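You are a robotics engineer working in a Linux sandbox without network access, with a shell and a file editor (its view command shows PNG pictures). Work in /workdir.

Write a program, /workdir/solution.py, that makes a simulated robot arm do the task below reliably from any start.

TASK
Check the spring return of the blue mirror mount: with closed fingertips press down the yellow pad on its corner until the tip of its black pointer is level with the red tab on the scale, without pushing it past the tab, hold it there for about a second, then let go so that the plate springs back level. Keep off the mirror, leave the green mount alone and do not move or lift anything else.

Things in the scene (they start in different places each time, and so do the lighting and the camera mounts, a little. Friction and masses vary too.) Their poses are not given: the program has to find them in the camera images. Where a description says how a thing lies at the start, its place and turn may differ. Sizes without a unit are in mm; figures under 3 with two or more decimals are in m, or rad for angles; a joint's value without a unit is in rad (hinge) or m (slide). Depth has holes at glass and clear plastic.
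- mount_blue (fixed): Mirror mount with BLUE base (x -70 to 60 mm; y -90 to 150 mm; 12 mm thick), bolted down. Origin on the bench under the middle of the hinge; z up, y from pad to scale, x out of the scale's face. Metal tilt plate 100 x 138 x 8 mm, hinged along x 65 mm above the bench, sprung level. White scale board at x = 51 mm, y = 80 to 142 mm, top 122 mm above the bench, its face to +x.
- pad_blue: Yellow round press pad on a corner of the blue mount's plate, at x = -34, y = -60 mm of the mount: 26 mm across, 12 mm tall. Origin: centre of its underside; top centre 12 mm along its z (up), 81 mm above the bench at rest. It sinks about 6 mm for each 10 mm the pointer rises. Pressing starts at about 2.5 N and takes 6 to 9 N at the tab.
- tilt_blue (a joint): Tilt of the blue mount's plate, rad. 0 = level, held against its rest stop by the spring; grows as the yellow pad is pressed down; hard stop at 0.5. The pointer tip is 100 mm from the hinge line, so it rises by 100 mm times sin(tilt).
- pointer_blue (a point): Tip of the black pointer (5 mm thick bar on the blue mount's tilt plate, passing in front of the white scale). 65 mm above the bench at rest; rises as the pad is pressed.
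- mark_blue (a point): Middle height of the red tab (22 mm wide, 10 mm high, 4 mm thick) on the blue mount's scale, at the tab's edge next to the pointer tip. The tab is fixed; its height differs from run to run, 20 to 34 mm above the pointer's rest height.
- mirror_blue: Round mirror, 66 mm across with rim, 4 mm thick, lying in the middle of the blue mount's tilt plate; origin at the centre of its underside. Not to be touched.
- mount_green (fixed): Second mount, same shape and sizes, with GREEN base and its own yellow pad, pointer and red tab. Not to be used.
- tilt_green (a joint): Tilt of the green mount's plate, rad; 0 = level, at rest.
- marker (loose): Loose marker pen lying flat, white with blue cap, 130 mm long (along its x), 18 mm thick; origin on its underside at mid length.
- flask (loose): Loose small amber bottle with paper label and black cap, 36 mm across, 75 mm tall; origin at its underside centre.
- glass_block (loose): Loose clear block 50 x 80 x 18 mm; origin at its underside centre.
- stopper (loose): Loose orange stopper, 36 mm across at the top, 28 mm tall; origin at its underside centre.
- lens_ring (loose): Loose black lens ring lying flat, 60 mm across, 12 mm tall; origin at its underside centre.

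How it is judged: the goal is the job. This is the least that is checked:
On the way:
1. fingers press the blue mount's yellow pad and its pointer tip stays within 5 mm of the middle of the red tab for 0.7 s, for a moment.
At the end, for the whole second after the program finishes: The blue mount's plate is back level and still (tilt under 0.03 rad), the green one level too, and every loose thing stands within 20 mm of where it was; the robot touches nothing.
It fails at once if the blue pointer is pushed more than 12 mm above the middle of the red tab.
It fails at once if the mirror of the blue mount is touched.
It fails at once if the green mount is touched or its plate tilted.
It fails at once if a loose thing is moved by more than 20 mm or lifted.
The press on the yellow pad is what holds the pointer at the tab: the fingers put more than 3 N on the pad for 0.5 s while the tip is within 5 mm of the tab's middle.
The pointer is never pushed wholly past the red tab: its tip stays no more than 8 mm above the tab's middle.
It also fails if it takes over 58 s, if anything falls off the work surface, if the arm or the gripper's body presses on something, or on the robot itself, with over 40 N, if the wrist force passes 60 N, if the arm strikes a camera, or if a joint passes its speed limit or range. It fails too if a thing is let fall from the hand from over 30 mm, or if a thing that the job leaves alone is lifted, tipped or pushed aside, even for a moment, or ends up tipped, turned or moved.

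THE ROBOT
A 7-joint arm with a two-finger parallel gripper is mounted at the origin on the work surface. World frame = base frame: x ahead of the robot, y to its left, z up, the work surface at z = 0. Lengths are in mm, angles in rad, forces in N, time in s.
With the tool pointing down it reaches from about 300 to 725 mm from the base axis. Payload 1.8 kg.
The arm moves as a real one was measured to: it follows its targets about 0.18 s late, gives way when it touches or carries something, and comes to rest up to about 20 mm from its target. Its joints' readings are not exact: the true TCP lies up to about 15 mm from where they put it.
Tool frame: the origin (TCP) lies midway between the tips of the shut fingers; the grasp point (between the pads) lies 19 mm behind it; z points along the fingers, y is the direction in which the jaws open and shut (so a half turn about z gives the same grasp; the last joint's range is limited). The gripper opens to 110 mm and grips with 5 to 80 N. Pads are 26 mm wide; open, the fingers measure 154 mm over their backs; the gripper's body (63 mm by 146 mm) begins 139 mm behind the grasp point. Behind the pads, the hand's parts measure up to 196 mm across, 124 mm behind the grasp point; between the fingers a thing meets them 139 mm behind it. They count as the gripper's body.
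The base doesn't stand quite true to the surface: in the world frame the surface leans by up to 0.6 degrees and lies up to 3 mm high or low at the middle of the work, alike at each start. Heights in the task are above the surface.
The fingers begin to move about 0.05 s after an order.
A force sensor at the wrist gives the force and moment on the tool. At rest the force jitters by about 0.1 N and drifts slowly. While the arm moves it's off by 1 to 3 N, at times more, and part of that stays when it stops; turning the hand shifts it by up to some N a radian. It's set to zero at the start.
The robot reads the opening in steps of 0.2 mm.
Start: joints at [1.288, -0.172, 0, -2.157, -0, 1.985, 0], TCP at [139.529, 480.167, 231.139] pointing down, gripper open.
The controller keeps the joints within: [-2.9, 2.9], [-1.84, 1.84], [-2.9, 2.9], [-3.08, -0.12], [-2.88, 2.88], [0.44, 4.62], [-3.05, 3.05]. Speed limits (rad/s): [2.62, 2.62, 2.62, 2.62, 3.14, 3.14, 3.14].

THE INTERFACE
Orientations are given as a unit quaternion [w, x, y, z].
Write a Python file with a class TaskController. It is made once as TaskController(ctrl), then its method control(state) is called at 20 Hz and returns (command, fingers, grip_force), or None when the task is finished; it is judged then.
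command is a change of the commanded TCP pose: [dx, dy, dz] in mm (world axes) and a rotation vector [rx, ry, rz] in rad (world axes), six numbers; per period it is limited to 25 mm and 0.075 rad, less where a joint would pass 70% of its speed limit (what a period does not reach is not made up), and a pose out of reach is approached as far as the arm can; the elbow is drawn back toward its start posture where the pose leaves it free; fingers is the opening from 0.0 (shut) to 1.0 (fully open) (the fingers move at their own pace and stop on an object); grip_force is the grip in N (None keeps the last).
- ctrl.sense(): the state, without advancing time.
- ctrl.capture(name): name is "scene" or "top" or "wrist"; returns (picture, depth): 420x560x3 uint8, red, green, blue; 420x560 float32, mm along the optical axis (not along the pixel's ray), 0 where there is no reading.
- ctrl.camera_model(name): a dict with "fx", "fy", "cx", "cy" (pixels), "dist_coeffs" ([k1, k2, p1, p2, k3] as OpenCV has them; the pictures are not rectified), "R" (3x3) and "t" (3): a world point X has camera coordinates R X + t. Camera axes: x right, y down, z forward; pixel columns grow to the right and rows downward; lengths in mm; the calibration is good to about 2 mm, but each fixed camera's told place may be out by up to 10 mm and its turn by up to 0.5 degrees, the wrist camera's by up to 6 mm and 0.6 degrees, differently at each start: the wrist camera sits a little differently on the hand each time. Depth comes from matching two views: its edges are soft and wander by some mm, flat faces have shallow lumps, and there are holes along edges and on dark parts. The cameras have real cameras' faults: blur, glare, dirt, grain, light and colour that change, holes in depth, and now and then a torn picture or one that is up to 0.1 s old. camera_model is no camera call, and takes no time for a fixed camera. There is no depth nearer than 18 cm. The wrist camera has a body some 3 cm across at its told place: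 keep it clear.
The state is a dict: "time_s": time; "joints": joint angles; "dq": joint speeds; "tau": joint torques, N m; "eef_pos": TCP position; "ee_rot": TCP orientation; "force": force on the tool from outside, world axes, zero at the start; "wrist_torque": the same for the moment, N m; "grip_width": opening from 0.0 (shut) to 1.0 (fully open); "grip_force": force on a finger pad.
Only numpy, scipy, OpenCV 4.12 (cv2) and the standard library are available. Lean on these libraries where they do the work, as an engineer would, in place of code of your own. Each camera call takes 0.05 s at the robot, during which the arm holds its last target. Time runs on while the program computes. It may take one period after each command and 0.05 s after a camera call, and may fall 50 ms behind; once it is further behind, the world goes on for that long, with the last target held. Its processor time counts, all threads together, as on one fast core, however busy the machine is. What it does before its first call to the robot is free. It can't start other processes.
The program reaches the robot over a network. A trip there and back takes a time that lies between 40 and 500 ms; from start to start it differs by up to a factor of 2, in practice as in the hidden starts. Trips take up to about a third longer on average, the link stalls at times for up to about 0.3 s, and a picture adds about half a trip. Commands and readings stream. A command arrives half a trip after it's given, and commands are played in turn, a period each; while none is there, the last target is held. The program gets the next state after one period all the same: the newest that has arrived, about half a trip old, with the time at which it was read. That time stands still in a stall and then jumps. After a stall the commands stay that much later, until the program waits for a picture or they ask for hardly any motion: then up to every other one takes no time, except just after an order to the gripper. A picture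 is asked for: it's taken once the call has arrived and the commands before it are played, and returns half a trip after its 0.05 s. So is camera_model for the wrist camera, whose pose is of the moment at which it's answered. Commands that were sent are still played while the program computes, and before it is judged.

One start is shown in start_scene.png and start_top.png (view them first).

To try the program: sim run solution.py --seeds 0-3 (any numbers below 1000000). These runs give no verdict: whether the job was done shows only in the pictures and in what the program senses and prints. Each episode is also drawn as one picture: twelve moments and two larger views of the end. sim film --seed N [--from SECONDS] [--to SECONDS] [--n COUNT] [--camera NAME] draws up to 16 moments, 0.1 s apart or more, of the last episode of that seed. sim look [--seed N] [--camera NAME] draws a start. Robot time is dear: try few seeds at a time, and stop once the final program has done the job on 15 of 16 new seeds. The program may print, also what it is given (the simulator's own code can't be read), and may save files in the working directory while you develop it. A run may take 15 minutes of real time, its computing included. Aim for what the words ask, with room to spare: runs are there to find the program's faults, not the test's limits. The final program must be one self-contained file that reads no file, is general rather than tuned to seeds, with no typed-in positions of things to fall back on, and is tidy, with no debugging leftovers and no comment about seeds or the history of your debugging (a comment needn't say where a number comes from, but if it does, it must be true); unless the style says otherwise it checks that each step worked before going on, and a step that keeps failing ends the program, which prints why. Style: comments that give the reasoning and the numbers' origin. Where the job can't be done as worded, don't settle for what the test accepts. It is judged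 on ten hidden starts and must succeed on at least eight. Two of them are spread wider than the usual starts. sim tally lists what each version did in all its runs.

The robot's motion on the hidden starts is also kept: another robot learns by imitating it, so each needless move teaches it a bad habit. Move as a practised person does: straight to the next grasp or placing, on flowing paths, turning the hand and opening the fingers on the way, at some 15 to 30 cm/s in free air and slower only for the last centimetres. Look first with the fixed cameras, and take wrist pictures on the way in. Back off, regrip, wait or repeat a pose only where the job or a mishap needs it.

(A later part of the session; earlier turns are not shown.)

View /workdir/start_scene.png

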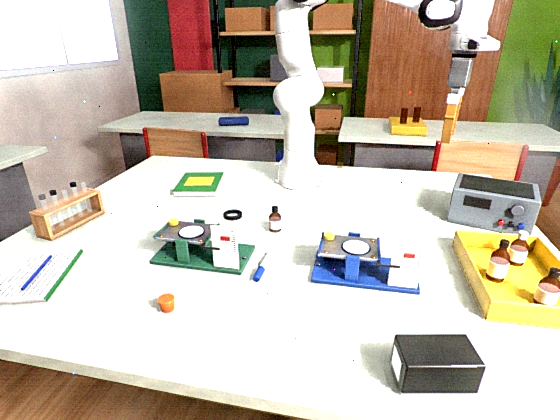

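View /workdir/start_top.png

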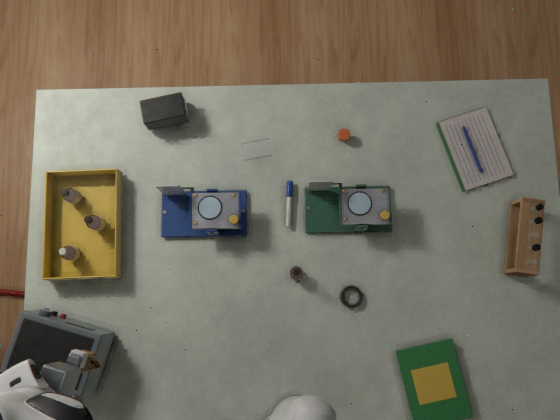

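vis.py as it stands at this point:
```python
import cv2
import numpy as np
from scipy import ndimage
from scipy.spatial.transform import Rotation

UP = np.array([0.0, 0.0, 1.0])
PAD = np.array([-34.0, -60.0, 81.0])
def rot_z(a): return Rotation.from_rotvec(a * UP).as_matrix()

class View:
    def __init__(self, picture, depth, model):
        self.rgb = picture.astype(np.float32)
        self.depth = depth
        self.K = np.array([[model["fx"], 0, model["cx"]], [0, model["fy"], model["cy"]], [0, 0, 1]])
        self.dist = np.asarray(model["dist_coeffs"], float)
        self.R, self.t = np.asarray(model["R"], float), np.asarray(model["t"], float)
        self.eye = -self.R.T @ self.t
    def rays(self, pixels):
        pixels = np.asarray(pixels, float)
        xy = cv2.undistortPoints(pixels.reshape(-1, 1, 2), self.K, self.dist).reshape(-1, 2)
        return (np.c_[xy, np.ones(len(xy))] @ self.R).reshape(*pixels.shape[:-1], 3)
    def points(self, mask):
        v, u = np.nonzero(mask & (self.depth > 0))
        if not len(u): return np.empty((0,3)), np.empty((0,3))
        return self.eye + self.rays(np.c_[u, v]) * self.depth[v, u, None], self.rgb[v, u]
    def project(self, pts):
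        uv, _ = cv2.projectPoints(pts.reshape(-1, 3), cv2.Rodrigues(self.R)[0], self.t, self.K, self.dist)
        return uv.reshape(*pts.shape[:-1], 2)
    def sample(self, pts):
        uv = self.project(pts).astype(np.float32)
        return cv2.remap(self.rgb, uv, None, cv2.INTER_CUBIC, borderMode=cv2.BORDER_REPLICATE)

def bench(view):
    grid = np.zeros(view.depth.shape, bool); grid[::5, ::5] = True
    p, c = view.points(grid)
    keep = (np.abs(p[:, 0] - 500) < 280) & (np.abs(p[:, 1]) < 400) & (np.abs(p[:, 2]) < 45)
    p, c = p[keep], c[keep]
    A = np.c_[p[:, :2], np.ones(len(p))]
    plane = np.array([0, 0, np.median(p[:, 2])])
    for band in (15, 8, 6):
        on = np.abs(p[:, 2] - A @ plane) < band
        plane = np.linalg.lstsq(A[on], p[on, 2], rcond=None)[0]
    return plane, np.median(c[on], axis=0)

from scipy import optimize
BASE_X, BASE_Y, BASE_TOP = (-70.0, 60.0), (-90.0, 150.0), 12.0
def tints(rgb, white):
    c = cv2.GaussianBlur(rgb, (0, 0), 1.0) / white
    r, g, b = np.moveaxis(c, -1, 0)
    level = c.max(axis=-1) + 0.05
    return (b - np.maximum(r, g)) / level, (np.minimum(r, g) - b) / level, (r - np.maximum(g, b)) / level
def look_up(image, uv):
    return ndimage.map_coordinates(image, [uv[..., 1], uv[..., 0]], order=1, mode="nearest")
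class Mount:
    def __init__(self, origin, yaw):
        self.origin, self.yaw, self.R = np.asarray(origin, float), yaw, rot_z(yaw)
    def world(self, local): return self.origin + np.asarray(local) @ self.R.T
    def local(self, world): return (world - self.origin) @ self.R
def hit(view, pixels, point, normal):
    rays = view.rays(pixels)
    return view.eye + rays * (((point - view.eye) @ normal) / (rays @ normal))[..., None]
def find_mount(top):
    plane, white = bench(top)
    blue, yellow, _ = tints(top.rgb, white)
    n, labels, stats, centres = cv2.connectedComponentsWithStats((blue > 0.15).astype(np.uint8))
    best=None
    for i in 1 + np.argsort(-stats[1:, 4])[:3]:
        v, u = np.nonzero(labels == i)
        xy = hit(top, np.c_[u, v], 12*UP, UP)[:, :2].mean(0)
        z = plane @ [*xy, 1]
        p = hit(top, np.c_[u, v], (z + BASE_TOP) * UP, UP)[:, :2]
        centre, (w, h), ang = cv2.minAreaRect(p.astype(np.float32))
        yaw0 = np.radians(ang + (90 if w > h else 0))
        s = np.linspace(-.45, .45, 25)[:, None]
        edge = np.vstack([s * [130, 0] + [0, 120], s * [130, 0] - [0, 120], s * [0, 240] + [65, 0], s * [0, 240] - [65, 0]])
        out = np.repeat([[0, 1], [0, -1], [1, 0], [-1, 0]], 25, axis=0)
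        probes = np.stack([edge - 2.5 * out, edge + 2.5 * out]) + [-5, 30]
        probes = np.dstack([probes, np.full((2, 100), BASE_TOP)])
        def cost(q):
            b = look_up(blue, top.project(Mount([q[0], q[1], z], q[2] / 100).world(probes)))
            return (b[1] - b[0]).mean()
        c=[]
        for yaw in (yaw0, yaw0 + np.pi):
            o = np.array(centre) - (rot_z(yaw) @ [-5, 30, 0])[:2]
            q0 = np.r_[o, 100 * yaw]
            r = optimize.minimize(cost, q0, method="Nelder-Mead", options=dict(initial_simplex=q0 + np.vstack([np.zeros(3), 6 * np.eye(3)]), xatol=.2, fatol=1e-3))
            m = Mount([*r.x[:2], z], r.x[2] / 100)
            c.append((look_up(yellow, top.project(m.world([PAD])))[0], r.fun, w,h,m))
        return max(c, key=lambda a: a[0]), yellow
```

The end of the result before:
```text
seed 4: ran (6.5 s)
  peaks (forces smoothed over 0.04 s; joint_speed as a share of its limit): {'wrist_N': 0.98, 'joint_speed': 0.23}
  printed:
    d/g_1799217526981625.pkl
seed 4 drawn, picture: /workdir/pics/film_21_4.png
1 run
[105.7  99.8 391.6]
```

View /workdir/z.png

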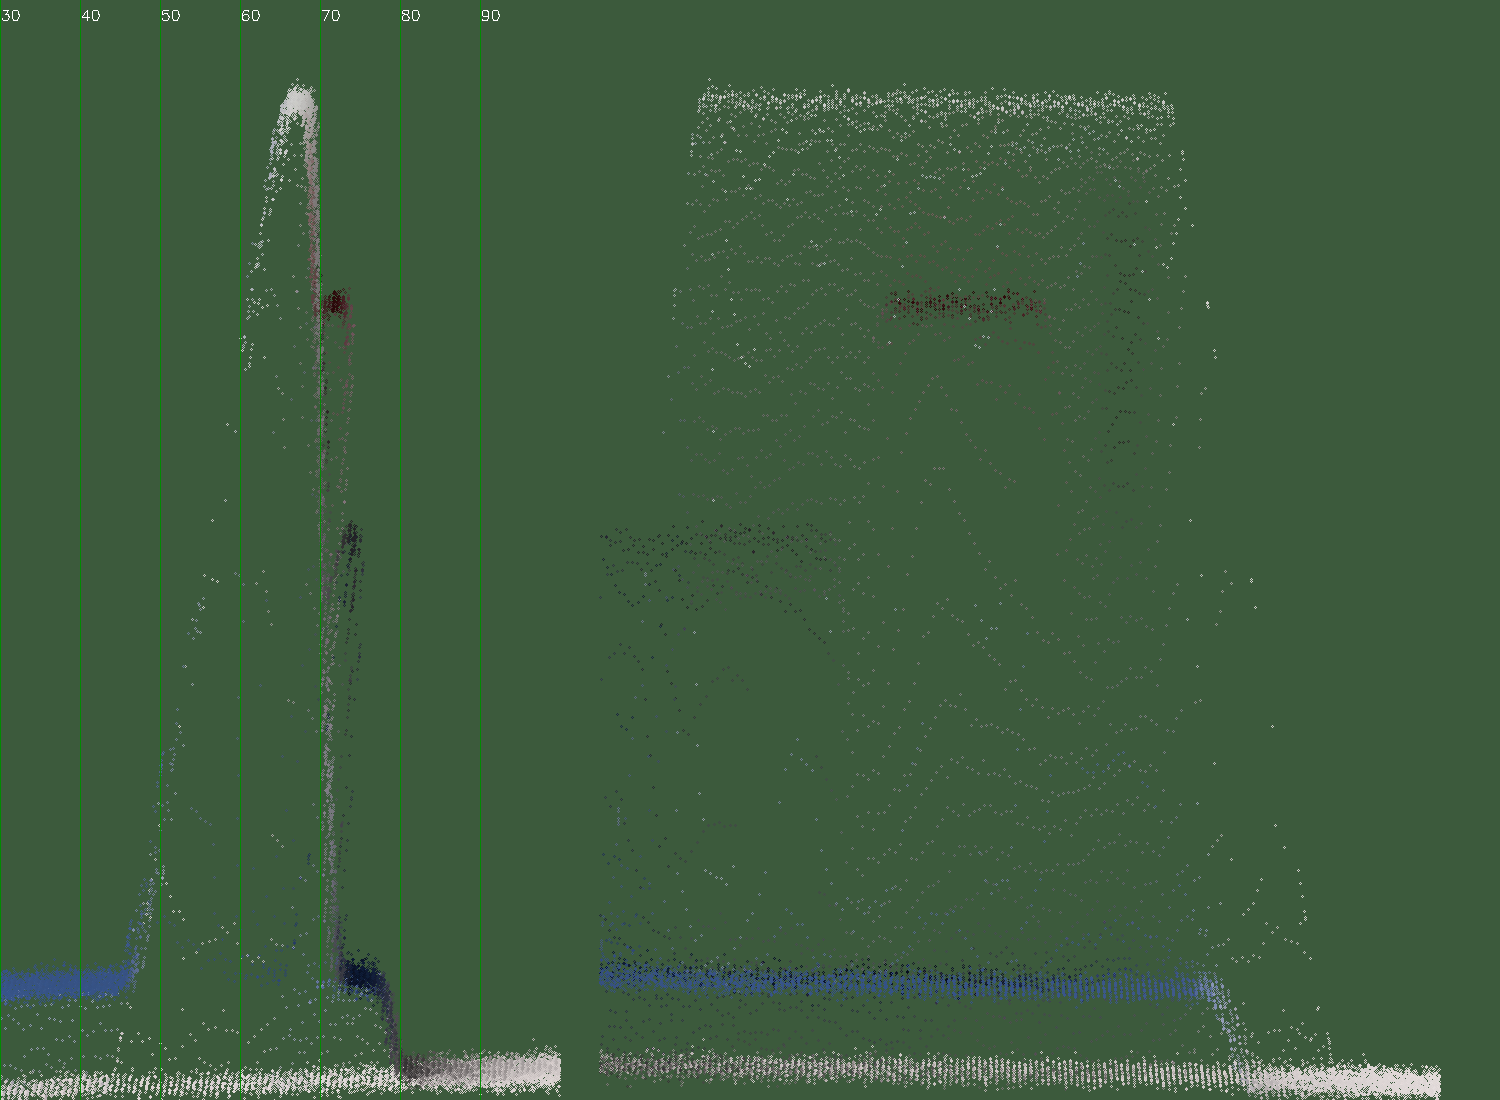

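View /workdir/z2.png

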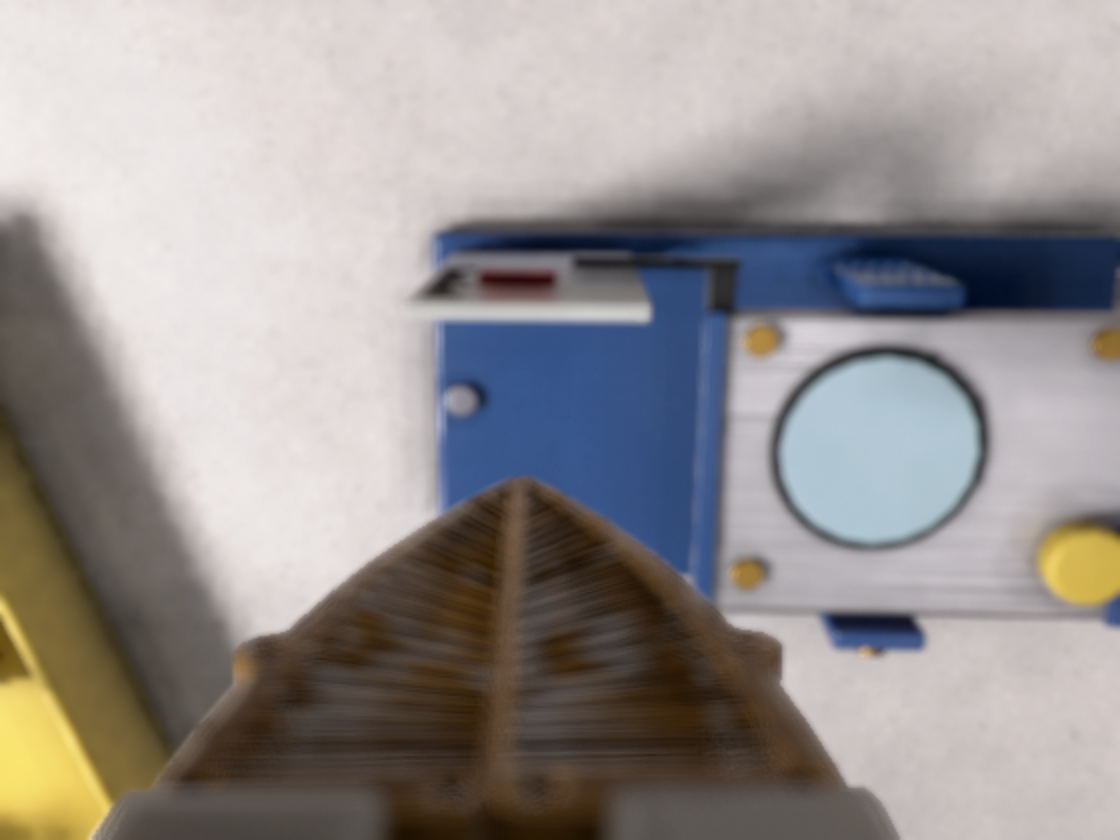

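```bash
cd /workdir; cat > solution.py <<'E'
"""Check the spring return of the blue mirror mount.

The top camera finds the mount and the scene camera reads the red tab's height.
The hand shuts on its way to a point just short of the yellow pad, where one
wrist picture places the pad relative to the fingertips. From there it comes
down and presses in one stroke, whose depth counts from the felt contact. The
scene camera then checks the pointer: at the tab, still there after the hold,
and back at rest once the hand has let go.

Units are mm, rad, N and s.
"""
import cv2
import numpy as np
from scipy import ndimage, optimize
from scipy.spatial.transform import Rotation

DT = 0.05
UP = np.array([0.0, 0.0, 1.0])

# The mount in its own frame, from the task description.
BASE_MIDDLE = np.array([-5.0, 30.0, 12.0])  # of the base's upper face
BASE_SIZE = np.array([130.0, 240.0])
PAD_TOP = np.array([-34.0, -60.0, 81.0])
PAD_DIAMETER, PAD_HEIGHT = 26.0, 12.0
HINGE_Z = 65.0
POINTER_LENGTH = 100.0
BOARD_X = 51.0
TAB_RISE = (20.0, 34.0)
SINK_PER_RISE = 0.6

# Measured in wrist depth pictures. The two stand-offs from the board matter
# because the scene camera looks down by about 28 degrees: each mm of stand-off
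# shows as half a mm of height.
TAB_X = BOARD_X + 2.0
POINTER_X = BOARD_X + 3.7
TAB_Y = 116.0  # the tab's middle
# Corner of the shut fingertips nearest the wrist camera, in the tool frame, as
# depth shows it: its soft edges cut some 3 mm off the tip.
FINGER_CORNER = np.array([12.5, 0.0, -3.0])

# The arm. Its lag is from the task description. In trial presses 3 mm of
# command sank the pad by 2 mm; the rest went into the arm's give.
ARM_LAG = 0.18
SINK_PER_COMMAND = 0.7

# Motion.
TRAVEL_SPEED, NEAR_SPEED, PRESS_SPEED = 280.0, 130.0, 25.0
ACCELERATION = 500.0
INNER_RADIUS = 380.0  # keeps the path well outside the arm's 300 mm inner reach
# The wrist picture is taken here, relative to the pad in the mount's axes: far
# enough back that the fingers don't hide the pad, and above the 122 mm scale
# boards even with the arm's position error.
VIEWPOINT = np.array([-28.0, 0.0, 72.0])
LINED_UP_HEIGHT = 18.0  # the sideways part of the approach ends this far above the pad
SLOW_HEIGHT = 5.0  # and the speed is down to PRESS_SPEED here
RELEASE_HEIGHT = 45.0
GRIP_FORCE = 20.0

# The press.
CONTACT_FORCE = 1.3  # half the 2.5 N at which the plate starts to move
MAX_FORCE = 14.0  # well over the 9 N that the tab takes at most
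AIM_SHORT = 1.0  # pointer height left for the check, so that errors fall below the tab
LEVEL_TOLERANCE = 2.0  # keeps the whole 5 mm pointer within the 10 mm tab
HOLD_TOLERANCE = 3.5  # adds room for the noise of a second reading
HOLD_TIME = 0.7  # the pictures before and after it make this a good second
REST_TOLERANCE = 2.5  # 0.025 rad of tilt
PICTURE_TRIES = 4


class StepFailed(Exception):
    """A step of the job did not work; the message says why."""


# ---------------------------------------------------------------- geometry

class Frame:
    """A rigid frame: its origin and its axes (as columns) in the world."""

    def __init__(self, origin, axes):
        self.origin, self.axes = np.array(origin, float), axes

    @classmethod
    def upright(cls, origin, yaw):
        return cls(origin, Rotation.from_rotvec(yaw * UP).as_matrix())

    @classmethod
    def of_tool(cls, state):
        turn = Rotation.from_quat(state["ee_rot"], scalar_first=True)
        return cls(state["eef_pos"], turn.as_matrix())

    def world(self, local):
        return self.origin + np.asarray(local) @ self.axes.T

    def local(self, world):
        return (world - self.origin) @ self.axes

    def shifted(self, local):
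        return Frame(self.world(local), self.axes)


def camera_frame(model):
    R, t = np.asarray(model["R"]), np.asarray(model["t"])
    return Frame(-R.T @ t, R.T)


class View:
    """One picture and its depth, with the camera's optics and place."""

    def __init__(self, picture, depth, model, frame):
        self.rgb, self.depth, self.frame = picture.astype(np.float32), depth, frame
        self.K = np.array([[model["fx"], 0, model["cx"]], [0, model["fy"], model["cy"]], [0, 0, 1]])
        self.distortion = np.asarray(model["dist_coeffs"], float)

    def rays(self, pixels):
        """World directions of pixels, scaled to unit depth."""
        pixels = np.asarray(pixels, float).reshape(-1, 1, 2)
        xy = cv2.undistortPoints(pixels, self.K, self.distortion).reshape(-1, 2)
        return np.c_[xy, np.ones(len(xy))] @ self.frame.axes.T

    def points(self, mask):
        """World points of the masked pixels that have depth."""
        v, u = np.nonzero(mask & (self.depth > 0))
        if not len(u):
            return np.empty((0, 3))
        return self.frame.origin + self.rays(np.c_[u, v]) * self.depth[v, u, None]

    def on_plane(self, pixels, point, normal):
        """Where the rays of pixels meet a plane."""
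        rays = self.rays(pixels)
        reach = (point - self.frame.origin) @ normal / (rays @ normal)
        return self.frame.origin + rays * reach[:, None]

    def sample(self, image, points):
        """Values of a one-channel image where world points fall in it."""
        uv, _ = cv2.projectPoints(self.frame.local(points).reshape(-1, 3), np.zeros(3),
                                  np.zeros(3), self.K, self.distortion)
        values = ndimage.map_coordinates(image, uv[:, 0, ::-1].T, order=1, mode="nearest")
        return values.reshape(points.shape[:-1])

    def tint(self, colour):
        """How strongly each pixel shows a colour, 0 for grey, whatever the light.

        The lower half of every camera's picture is mostly bench or other grey
        things, so the median pixel serves as the white balance."""
        grey = np.median(self.rgb[::6, ::6].reshape(-1, 3), axis=0) + 1
        r, g, b = cv2.split(cv2.GaussianBlur(self.rgb, (0, 0), 1.0) / grey)
        excess = {"blue": lambda: b - np.maximum(r, g),
                  "yellow": lambda: np.minimum(r, g) - b,
                  "red": lambda: r - np.maximum(g, b)}[colour]()
        return excess / (np.maximum(np.maximum(r, g), b) + 0.05)


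def blobs(mask, min_area, max_area):
    """The mask's connected parts within a range of sizes, the largest first."""
    _, labels, stats, _ = cv2.connectedComponentsWithStats(mask.astype(np.uint8))
    areas = stats[:, cv2.CC_STAT_AREA]
    for label in np.argsort(-areas):
        if label and min_area <= areas[label] <= max_area:
            yield labels == label


def grown(mask, pixels):
    disc = cv2.getStructuringElement(cv2.MORPH_ELLIPSE, (2 * pixels + 1,) * 2)
    return cv2.dilate(mask.astype(np.uint8), disc) > 0


def pixels_of(mask):
    return np.argwhere(mask)[:, ::-1]


def smoothstep(u):
    u = np.clip(u, 0.0, 1.0)
    return u * u * (3 - 2 * u)


# -------------------------------------------------------------- perception

def fit_base(top, blue, blob):
    """Fit the base's outline to a blue blob. Returns the middle of the base's
    upper face, the yaw up to a half turn, and the share of the outline seen."""
    # Heights in the blob are mostly the base's; the rest are its taller posts.
    points = top.points(blob)
    if len(points) < 100:
        return None, 0.0, 0.0
    height = np.percentile(points[:, 2], 40)
    flat = top.on_plane(pixels_of(blob), height * UP, UP)[:, :2]
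    middle, (width, length), degrees = cv2.minAreaRect(flat.astype(np.float32))
    yaw = np.radians(degrees + (90 if width > length else 0))

    # The box around the blob is only a start, as the marker's blue cap may have
    # joined it: move the true outline to where it has blue just inside only.
    outward = np.repeat([[1, 0], [-1, 0], [0, 1], [0, -1]], 20, axis=0)
    along = np.tile(np.linspace(-0.45, 0.45, 20), 4)[:, None] * outward[:, ::-1]
    outline = (outward / 2 + along) * BASE_SIZE
    lever = 100.0  # yaw is searched as an arc at this radius, so all three are in mm

    def contrast(pose, gap):
        probes = np.stack([outline - gap * outward, outline + gap * outward])
        frame = Frame.upright([pose[0], pose[1], height], pose[2] / lever)
        inside, outside = top.sample(blue, frame.world(np.pad(probes, ((0, 0), (0, 0), (0, 1)))))
        return inside - outside

    pose = np.r_[middle, lever * yaw]
    for gap in (10.0, 3.0):
        simplex = pose + np.vstack([np.zeros(3), gap * np.eye(3)])
        pose = optimize.minimize(lambda p: -contrast(p, gap).mean(), pose, method="Nelder-Mead",
                                 options={"initial_simplex": simplex, "xatol": 0.3}).x
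    seen = np.mean(contrast(pose, 5.0) > 0.25 * np.median(blue[blob]))
    return np.r_[pose[:2], height], pose[2] / lever, seen


def find_mount(top):
    """The blue mount's frame, from the top camera."""
    blue, yellow = top.tint("blue"), top.tint("yellow")
    # The base fills over 1% of the picture, so this percentile is its own blue.
    for blob in blobs(blue > 0.35 * np.percentile(blue, 99.5), 600, 8000):
        middle, yaw, seen = fit_base(top, blue, blob)
        if seen < 0.5:
            continue
        # The outline fits either way round; the yellow pad tells which is right.
        mounts = [Frame.upright(middle, a).shifted(-BASE_MIDDLE) for a in (yaw, yaw + np.pi)]
        pads = top.sample(yellow, np.array([m.world(PAD_TOP) for m in mounts]))
        if pads.max() > max(pads.min(), 0.0) + 0.06:
            return mounts[int(np.argmax(pads))]
    raise StepFailed("the top camera shows no blue base with a yellow pad")


def find_pad(wrist, expected):
    """Top centre of the yellow pad near an expected place, from the wrist camera."""
    yellow = wrist.tint("yellow")
    # The fingers are yellowish too, but are nearer than 250 mm or have no depth.
    beyond_fingers = cv2.medianBlur(wrist.depth, 5) > 250
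    for threshold in (0.3, 0.2, 0.12):  # glare washes the colour out
        for blob in blobs((yellow > threshold) & beyond_fingers, 600, 6000):
            points = wrist.points(blob)
            around = wrist.points(grown(blob, 16) & ~grown(blob, 8) & beyond_fingers)
            if min(len(points), len(around)) < 200:
                continue
            top_z = np.percentile(points[:, 2], 60)  # the lowest sixth is the pad's side
            # A cylinder's outline is centred on its middle at half height.
            outline = wrist.on_plane(pixels_of(blob), (top_z - PAD_HEIGHT / 2) * UP, UP)
            middle, radius = cv2.minEnclosingCircle(outline[:, :2].astype(np.float32))
            pad = np.r_[middle, top_z]
            stands_out = top_z - np.percentile(around[:, 2], 65)  # above the plate
            if (abs(2 * radius - PAD_DIAMETER - 2) < 8 and abs(stands_out - PAD_HEIGHT) < 7
                    and np.linalg.norm(pad - expected) < 60):
                return pad
    raise StepFailed("the wrist camera shows no yellow pad")


def wrist_camera_error(wrist, tool):
    """How far the wrist camera misplaces things near the fingertips (world axes).

    The shut fingers show as a flat triangle, whose apex has a known place."""
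    points = tool.local(wrist.points(wrist.depth < 250))
    points = points[(np.abs(points[:, 1]) < 35) & (np.abs(points[:, 0] - FINGER_CORNER[0]) < 12)]
    if len(points) < 500:
        raise StepFailed("the wrist camera does not show the fingertips")
    x = np.median(points[:, 0])
    face = points[np.abs(points[:, 0] - x) < 1.5]
    y = np.median(face[:, 1])
    z = np.percentile(face[np.abs(face[:, 1] - y) < 5, 2], 99)
    error = np.array([x, y, z]) - FINGER_CORNER
    if np.linalg.norm(error) > 14:  # 6 mm and 0.6 degrees make about 9 mm at most
        raise StepFailed("the fingertips are not where the wrist camera should see them")
    return tool.axes @ error


class Scale:
    """The blue mount's scale, as the scene camera sees it.

    The fixed cameras disagree by up to some 25 mm, so the mount's frame is
    moved onto what this camera shows: x by the board's depth, y by the tab and z
    by the pointer at rest. Pointer and tab are then compared within one camera,
    and its calibration errors cancel."""

    def __init__(self, scene, mount):
        red = scene.tint("red")
        self.frame = self._frame_on_tab(scene, red, mount)
        self.tab_z = self._tab_middle(scene, red, HINGE_Z + np.mean(TAB_RISE))[2]

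        drops = np.arange(TAB_RISE[0] - 8, TAB_RISE[1] + 8, 0.2)
        y, z = np.meshgrid(np.linspace(86, 97, 8), self.tab_z - drops)
        self.tab_rise = drops[self._darkest_bar(scene, y, z)]
        if not TAB_RISE[0] - 3 < self.tab_rise < TAB_RISE[1] + 3:
            raise StepFailed(f"the tab reads {self.tab_rise:.0f} mm above the pointer, out of range")
        self.rest_z = self.tab_z - self.tab_rise

    def pointer_rise(self, scene):
        """Height of the pointer's tip above its rest, in a new picture."""
        # The tab is fixed: if it seems to have moved, the picture is torn.
        tab = self._tab_middle(scene, scene.tint("red"), self.tab_z)
        if np.hypot(tab[1] - TAB_Y, tab[2] - self.tab_z) > 3:
            raise StepFailed("the tab has shifted in the scene picture")
        # Only the pointer's end has the white board (y > 80) behind it.
        tilts = np.arange(-0.08, 0.47, 0.002)
        radii = np.linspace(np.minimum(85 / np.cos(tilts), 93), 97, 8, axis=1)
        y, z = radii * np.cos(tilts)[:, None], self.rest_z + radii * np.sin(tilts)[:, None]
        return POINTER_LENGTH * np.sin(tilts[self._darkest_bar(scene, y, z)])

    @staticmethod
    def _frame_on_tab(scene, red, mount):
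        """The mount's frame, moved so that the seen tab lies at its middle place."""
        nominal = np.array([TAB_X, TAB_Y, HINGE_Z + np.mean(TAB_RISE)])
        nearby = np.zeros(red.shape, bool)
        u, v, w = scene.K @ scene.frame.local(mount.world(nominal))
        if w > 0:
            rows, columns = np.ogrid[:red.shape[0], :red.shape[1]]
            nearby = np.hypot(columns - u / w, rows - v / w) < 30  # about 70 mm
        for threshold in (0.3, 0.2, 0.12):  # glare washes the colour out
            for blob in blobs((red > threshold) & nearby, 10, 200):
                # The flask and the stopper are reddish too, but have no board around them.
                board = mount.local(scene.points(grown(blob, 6) & ~grown(blob, 2)))
                if len(board) < 40:
                    continue
                face_x = np.median(board[:, 0])
                plane = mount.world([face_x + TAB_X - BOARD_X, 0, 0])
                tab = scene.on_plane(pixels_of(blob).mean(axis=0), plane, mount.axes[:, 0])[0]
                shift = mount.local(tab) - nominal
                if np.mean(np.abs(board[:, 0] - face_x) < 8) > 0.6 and np.abs(shift).max() < 40:
                    return mount.shifted(shift)
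        raise StepFailed("the scene camera shows no red tab on the blue mount")

    def _tab_middle(self, scene, red, near_z):
        """Centroid of the red near a height on the scale, to a fraction of a pixel."""
        y, z = np.meshgrid(TAB_Y + np.arange(-16, 16.1, 0.5), near_z + np.arange(-12, 12.1, 0.5))
        grid = np.dstack([np.full_like(y, TAB_X), y, z])
        redness = scene.sample(red, self.frame.world(grid))
        floor, peak = np.percentile(redness, [10, 97])
        if peak - floor < 0.1:
            raise StepFailed("the red tab is not in sight")
        # Capped weights make the outline count rather than the shading within it.
        weights = np.clip((redness - floor) / (peak - floor), 0.35, 0.65) - 0.35
        return np.average(grid.reshape(-1, 3), axis=0, weights=weights.ravel())

    def _darkest_bar(self, scene, y, z):
        """Which of the candidate bars (rows of y and z) is the black pointer."""
        bars = np.dstack([np.full_like(y, POINTER_X), y, z])
        across = np.array([-1.5, 0.0, 1.5])[:, None, None, None] * UP
        brightness = scene.sample(scene.rgb.mean(axis=2), self.frame.world(bars + across))
        # The median along the bar ignores specks of dirt and glints.
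        profile = np.median(brightness.mean(axis=0), axis=1)
        darkest, board = int(np.argmin(profile)), np.median(profile)
        if profile[darkest] > 0.7 * board:
            raise StepFailed("the pointer does not show against the scale")
        # Take the middle of the dip's lower part, which a shadow does not reach.
        depth = np.maximum(profile[darkest] + 0.4 * (board - profile[darkest]) - profile, 0)
        labels, _ = ndimage.label(depth > 0)
        return round(ndimage.center_of_mass(depth, labels, labels[darkest])[0])


# ----------------------------------------------------------------- control

class TaskController:
    """Runs the job as a generator that yields one command per period."""

    def __init__(self, ctrl):
        self.ctrl = ctrl
        self.state = None
        self.target = None  # the commanded TCP position
        self.sent_z = []  # vertical part of each command since the last picture
        self.trip = 0.0  # network time there and back
        self.stale = 0  # periods for which no new state has come
        self.backlog = 0  # the longest such stall since the last picture
        self.models = {}
        self.wrist_on_tool = None
        self.job = self.run()

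    def control(self, state):
        stalled = self.state is not None and state["time_s"] <= self.state["time_s"]
        self.stale = self.stale + 1 if stalled else 0
        self.backlog = max(self.backlog, self.stale)
        self.state = state
        return next(self.job, None)

    @property
    def tcp(self):
        return np.asarray(self.state["eef_pos"], float)

    def run(self):
        try:
            mount, scale = self.survey()
            yield from self.travel(mount)
            pad = self.look("wrist", lambda view: self.locate_pad(view, mount))
        except StepFailed as failure:
            print(f"Stopped before pressing: {failure}.")
            return
        try:
            free_force = yield from self.approach(pad)
            yield from self.press(pad, scale, free_force)
            rise = yield from self.hold_at_tab(scale, free_force)
        except StepFailed as failure:
            print(f"Gave up the press: {failure}.")
            yield from self.release(pad)
            return
        yield from self.release(pad)
        try:
            self.look("scene", lambda view: self.check_at_rest(view, scale))
        except StepFailed as failure:
            print(f"Pressed and let go, but {failure}.")
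            return
        print(f"Done: pointer held at {rise:.1f} mm, tab at {scale.tab_rise:.1f} mm; "
              "the plate sprang back level.")

    # Looking.

    def look(self, camera, read):
        """Take a picture and read it; a spoilt picture is simply taken again."""
        for _ in range(PICTURE_TRIES):
            picture, depth = self.ctrl.capture(camera)
            # A picture waits for all commands to be played, which clears the queue.
            self.state = self.ctrl.sense()
            self.sent_z.clear()
            self.backlog = 0
            if camera == "wrist":
                tool = Frame.of_tool(self.state)
                frame = Frame(tool.world(self.wrist_on_tool.origin), tool.axes @ self.wrist_on_tool.axes)
            else:
                frame = camera_frame(self.models[camera])
            try:
                return read(View(picture, depth, self.models[camera], frame))
            except StepFailed as failure:
                reason = failure
        raise reason

    def survey(self):
        """Everything that can be learnt before the arm moves."""
        start_time = self.state["time_s"]
        self.models = {name: self.ctrl.camera_model(name) for name in ("top", "scene", "wrist")}
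        # The wrist camera's place on the hand is asked for once, at rest, which
        # saves a trip on the way in.
        tool, wrist = Frame.of_tool(self.ctrl.sense()), camera_frame(self.models["wrist"])
        self.wrist_on_tool = Frame(tool.local(wrist.origin), tool.axes.T @ wrist.axes)
        self.target = tool.origin.copy()

        mount = self.look("top", find_mount)
        scale = self.look("scene", lambda view: Scale(view, mount))
        # That took four trips (one, and one and a half for each picture) and two exposures.
        self.trip = np.clip((self.state["time_s"] - start_time - 2 * DT) / 4, 0.04, 0.5)
        return mount, scale

    def locate_pad(self, wrist, mount):
        """The TCP reading at which the fingertips will touch the pad's centre."""
        if self.state["grip_width"] > 0.05:
            raise StepFailed("the fingers have not shut")
        pad = find_pad(wrist, mount.world(PAD_TOP))
        return pad - wrist_camera_error(wrist, Frame.of_tool(self.state))

    @staticmethod
    def check_at_rest(scene, scale):
        rise = scale.pointer_rise(scene)
        if abs(rise) > REST_TOLERANCE:
            raise StepFailed(f"the pointer stays {rise:.1f} mm above its rest")

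    # Moving.

    def command(self, step=np.zeros(3), turn=np.zeros(3)):
        self.target = self.target + step
        self.sent_z.append(step[2])
        return np.r_[step, turn], 0.0, GRIP_FORCE

    def wait(self, seconds):
        for _ in range(round(seconds / DT)):
            yield self.command()

    def follow(self, path, speed, turn=np.zeros(3)):
        """Move along a polyline with eased ends, spreading a turn over it."""
        arc = np.r_[0, np.cumsum(np.linalg.norm(np.diff(path, axis=0), axis=1))]
        ramp = 1.5 * speed / ACCELERATION  # a smoothstep's peak slope is 1.5
        duration = arc[-1] / speed + ramp
        times = np.arange(DT / 2, duration, DT)
        shares = smoothstep(times / ramp) * smoothstep((duration - times) / ramp)
        shares /= shares.sum()
        for share, done in zip(shares, np.cumsum(shares) * arc[-1]):
            point = np.array([np.interp(done, arc, axis) for axis in path.T])
            yield self.command(point - self.target, share * turn)

    def travel(self, mount):
        """Go to the viewpoint, shutting the fingers and turning the hand on the way."""
        start, end = self.target, mount.world(PAD_TOP + VIEWPOINT)
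        s = np.linspace(0, 1, 60)[:, None]
        path = start + (end - start) * np.c_[s, s, s ** 2]  # stays high over the clutter
        middle = (start + end) / 2 * [1, 1, 0]
        radius = np.linalg.norm(middle)
        path += 4 * s * (1 - s) * max(INNER_RADIUS - radius, 0) * middle / radius
        # The fingertips' 26 mm edge goes along the hinge: it then stays flat on
        # the tilting pad, and keeps clear of the mirror.
        pointing_down = mount.axes @ np.diag([1.0, -1.0, -1.0])
        turn = Rotation.from_matrix(pointing_down @ Frame.of_tool(self.state).axes.T)
        yield from self.follow(path, TRAVEL_SPEED, turn.as_rotvec())
        # A picture may be 0.1 s old, so the lagging arm has to be nearly still.
        yield from self.wait(0.1)

    def steer(self, xy):
        """A small sideways step toward xy, against the few mm that joint friction
        leaves. The gain, 1.4 per second, is stable with 0.7 s of delay."""
        if self.stale:
            return np.zeros(2)
        return 0.07 * np.clip(xy - self.tcp[:2], -8, 8)

    def approach(self, pad):
        """Curve in to just above the pad, arriving at pressing speed. Returns the
        force sensor's vertical reading in free air."""
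        start = self.tcp

        def track(z):
            # Taken by height rather than by time, so that lag is not seen as error.
            share = smoothstep((start[2] - z) / (start[2] - pad[2] - LINED_UP_HEIGHT))
            return start[:2] + share * (pad - start)[:2]

        # The longer the sideways part, the slower the way down, for the same path speed.
        slant = np.hypot(1, np.linalg.norm((pad - start)[:2]) / (start[2] - pad[2] - LINED_UP_HEIGHT))
        z, speed, forces = start[2], 0.0, [self.state["force"][2]]
        while (left := z - pad[2] - SLOW_HEIGHT) > 0:
            braking = np.sqrt(PRESS_SPEED ** 2 + ACCELERATION * left / 2)
            speed = min(speed + ACCELERATION * DT / 2, NEAR_SPEED / slant, braking)
            sideways = track(z - speed * DT) - track(z) + self.steer(track(self.tcp[2]))
            z -= speed * DT
            yield self.command(np.r_[sideways, -speed * DT])
            forces.append(self.state["force"][2])
        return np.median(forces)

    def step_toward(self, goal_z):
        """The next vertical step toward a height, with the pad under the fingers.

        The commands of the last trip and lag have not shown in the readings yet.
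        Counting them in ends the stroke without overshoot."""
        if self.stale > 1:  # no pressing blind while the link stalls
            return 0.0
        unseen = round((self.trip + ARM_LAG) / DT) + self.backlog
        heading_for = self.tcp[2] + SINK_PER_COMMAND * sum(self.sent_z[-unseen:])
        step = np.clip(0.35 * (goal_z - heading_for), -PRESS_SPEED * DT, PRESS_SPEED * DT)
        return step if step * (goal_z - self.tcp[2]) > 0 else 0.0

    def pad_force(self, free_force):
        force = self.state["force"][2] - free_force
        if force > MAX_FORCE:
            raise StepFailed(f"the pad resists with {force:.0f} N")
        return force

    def press(self, pad, scale, free_force):
        """Touch the pad and carry on down to where the pointer should meet the tab."""
        sink = SINK_PER_RISE * (scale.tab_rise - AIM_SHORT)
        touch_z, touched = pad[2], False
        last_free_z, pressed_zs = self.tcp[2], []
        for _ in range(round(8 / DT)):
            z = self.tcp[2]
            force = self.pad_force(free_force)
            if not touched and not self.stale:
                # The sensor is noisy in motion: ask for two readings in a row, near the pad.
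                if force > CONTACT_FORCE and z < pad[2] + 7:
                    pressed_zs.append(z)
                else:
                    last_free_z, pressed_zs = z, []
                if len(pressed_zs) == 2:
                    touched = True
                    # The wrist camera's height bounds the stroke if contact is felt late.
                    touch_z = max((last_free_z + pressed_zs[0]) / 2, pad[2] - 3)
                elif z < pad[2] - 9 and not pressed_zs:
                    raise StepFailed("the fingers felt no pad where it was seen")
            if touched and z < touch_z - sink + 0.5:
                return
            sideways = np.zeros(2) if touched else self.steer(pad[:2])
            yield self.command(np.r_[sideways, self.step_toward(touch_z - sink)])
        raise StepFailed("the pad would not go down")

    def trim(self, rise, free_force):
        """Raise the pointer by a further amount, or lower it if that is negative."""
        goal_z = self.tcp[2] - SINK_PER_RISE * rise
        for _ in range(round(4 / DT)):
            self.pad_force(free_force)
            if (self.tcp[2] - goal_z) * np.sign(rise) < 0.3:
                return
            yield self.command(self.step_toward(goal_z) * UP)
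        raise StepFailed("the arm does not follow small corrections")

    def hold_at_tab(self, scale, free_force):
        """Bring the pointer level with the tab by sight and hold it there."""
        rise = self.look("scene", scale.pointer_rise)
        for _ in range(5):
            if self.pad_force(free_force) < CONTACT_FORCE or rise < scale.tab_rise / 3:
                raise StepFailed("the pointer has not risen with the fingers' press")
            level = abs(scale.tab_rise - rise) <= LEVEL_TOLERANCE
            if level:
                yield from self.wait(HOLD_TIME)
            else:
                # At most 6 mm at a time, so that one bad reading can't carry it far past.
                yield from self.trim(np.clip(scale.tab_rise - rise, -6, 6), free_force)
            rise = self.look("scene", scale.pointer_rise)
            if level and abs(scale.tab_rise - rise) <= HOLD_TOLERANCE:
                return rise
        raise StepFailed(f"the pointer stays {scale.tab_rise - rise:.1f} mm off the tab")

    def release(self, pad):
        """Lift straight off; the plate follows the fingers up to its stop."""
        # The target lies below the TCP by the arm's give, so it is set outright.
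        end = np.r_[self.target[:2], pad[2] + RELEASE_HEIGHT]
        yield from self.follow(np.array([self.target, end]), NEAR_SPEED)
E
cat > t5.py <<'E'
from solution import *
import pickle,glob,time
np.set_printoptions(precision=1,suppress=True)
V=lambda a,m:View(*a,m,camera_frame(m))
for f in sorted(glob.glob('d/p_*')):
    D=pickle.load(open(f,'rb'))
    t=time.process_time();top=V(*D['top'][:2]);m=find_mount(top);t1=time.process_time()
    s=V(*D['scene'][:2]);S=Scale(s,m);t2=time.process_time()
    r=S.pointer_rise(s);t3=time.process_time()
    b=top.tint('blue');seen=fit_base(top,b,next(blobs(b>.35*np.percentile(b,99.5),600,8000)))[2]
    print(m.origin,round(np.degrees(np.arctan2(m.axes[1,0],m.axes[0,0])),1),seen,m.local(S.frame.origin),round(S.tab_rise,1),round(r,1),np.array([t1-t,t2-t1,t3-t2])*1e3)
for f in sorted(glob.glob('d/e_*')):
    log,pics,o,yaw=pickle.load(open(f,'rb'))
    m=find_mount(V(*pics[0][1:3]));S=Scale(V(*pics[1][1:3]),m);print('tab',S.tab_rise)
    for p in pics[3:5]:
        w=V(*p[1:3]);t=time.process_time();pad=find_pad(w,m.world(PAD_TOP));e=wrist_camera_error(w,Frame.of_tool(p[3]));print(pad,e,pad-e,time.process_time()-t)
    for p in pics[2:]:
        if p[0]=='scene':print(p[3]['eef_pos'],round(S.pointer_rise(V(*p[1:3])),1))
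E
python3 t5.py
```

```text
[ 459.8 -140.1   -1.1] 15.7 0.95 [  4.1 -19.3  -4.8] 27.6 0.0 [28.1 19.9 10.9]
[528.9 295.4   1.3] -17.1 0.875 [-11.5  -4.7   0.4] 19.4 0.2 [28.2 14.6 10.8]
[ 614.6 -268.2   11.2] 3.5 0.7375 [  3.7  12.1 -11. ] 26.6 0.0 [22.8 12.5  8.6]
[580.  190.  -11.1] -14.6 0.8375 [ 2.1 -1.3 17.6] 25.4 0.2 [27.8 14.3  8.8]
[ 434.7 -270.6   -5.9] -7.2 0.8375 [10.2  2.5 10.1] 22.4 0.0 [23.4 14.6 10.7]
[446.2 257.9   5.9] -14.0 0.95 [-11.9  -2.4 -14.8] 21.6 0.0 [23.2 15.3  9. ]
[507.5 271.    3. ] -4.2 0.9125 [10.   3.5  3.6] 31.2 0.2 [24.1 14.5  9.2]
[ 641.4 -266.3    1.7] 9.8 0.65 [-14.8   6.9  -9.2] 20.4 -0.2 [26.7 14.6  8.9]
[ 454.2 -184.3    2. ] -9.1 0.875 [-4.5  8.4  0.7] 23.0 0.0 [22.5 15.8 10.5]
[557.9 280.4   3. ] 10.1 0.8 [  8.    3.1 -14.7] 22.0 0.2 [22.6 14.9  8.9]
[523.1 136.7  -2.9] -12.3 0.9375 [3.6 6.  1.9] 24.4 0.2 [23.5 14.5  9.4]
[510.6 269.9   0.7] -16.1 0.925 [ 9.8 -3.6 -2.4] 26.6 0.0 [21.4 14.7 11.1]
[ 574.2 -261.8   13.6] -8.0 0.75 [-15.   -5.5  -8.7] 31.2 0.2 [26.5 13.5  9.5]
[ 605.1 -234.4    4.3] -10.9 0.75 [ 2.3 -4.4 -8.6] 26.6 0.0 [26.3 15.5  9.4]
[ 628.  -167.9    5.7] 13.3 0.8125 [  1.   -5.8 -13.2] 20.6 0.0 [23.7 15.6 10.8]
[604.4 220.6   0.4] -15.3 0.8625 [ 3.  -6.8 -0.8] 31.4 0.0 [23.4 13.1  8.7]
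[595.2  89.2  -2.5] -4.2 0.8 [17.  -8.8  3.2] 27.6 0.0 [26.3 14.6  9.2]
[ 531.9 -237.3    9.9] -5.0 0.8375 [  7.7  16.3 -16.3] 29.4 0.0 [25.  15.7  9.9]
tab 26.599999999999948
[ 585.8 -343.2   90.8] [ 1.3 -3.9  1.1] [ 584.4 -339.4   89.7] 0.01549821600000012
[ 580.4 -330.9   93.1] [-1.  -0.9  1.9] [ 581.4 -330.1   91.2] 0.014287734999999913
[ 581.9 -328.6   90.3] 2.6
[ 581.9 -329.    88.6] 5.0
[ 582.  -329.4   86.7] 8.6
[ 582.  -329.7   84.7] 11.4
[ 582.1 -329.9   82.8] 14.5
[ 582.1 -330.1   80.8] 17.1
[ 586.  -330.   121.2] 0.0
tab 25.399999999999952
[551.6 127.6  82.5] [-0.1 -0.1 -4. ] [551.7 127.7  86.5] 0.014105824000000045
[545.8 132.6  83.9] [-0.3 -0.8 -4. ] [546.1 133.5  87.8] 0.012840315000000047
[549.7 136.7  86.6] 0.6
[549.6 136.3  84.5] 4.2
[549.6 136.   82.6] 7.4
[549.5 135.7  80.6] 10.6
[549.4 135.4  78.6] 14.0
[549.4 135.2  76.5] 17.3
[555.4 141.4 116.8] 0.2
```

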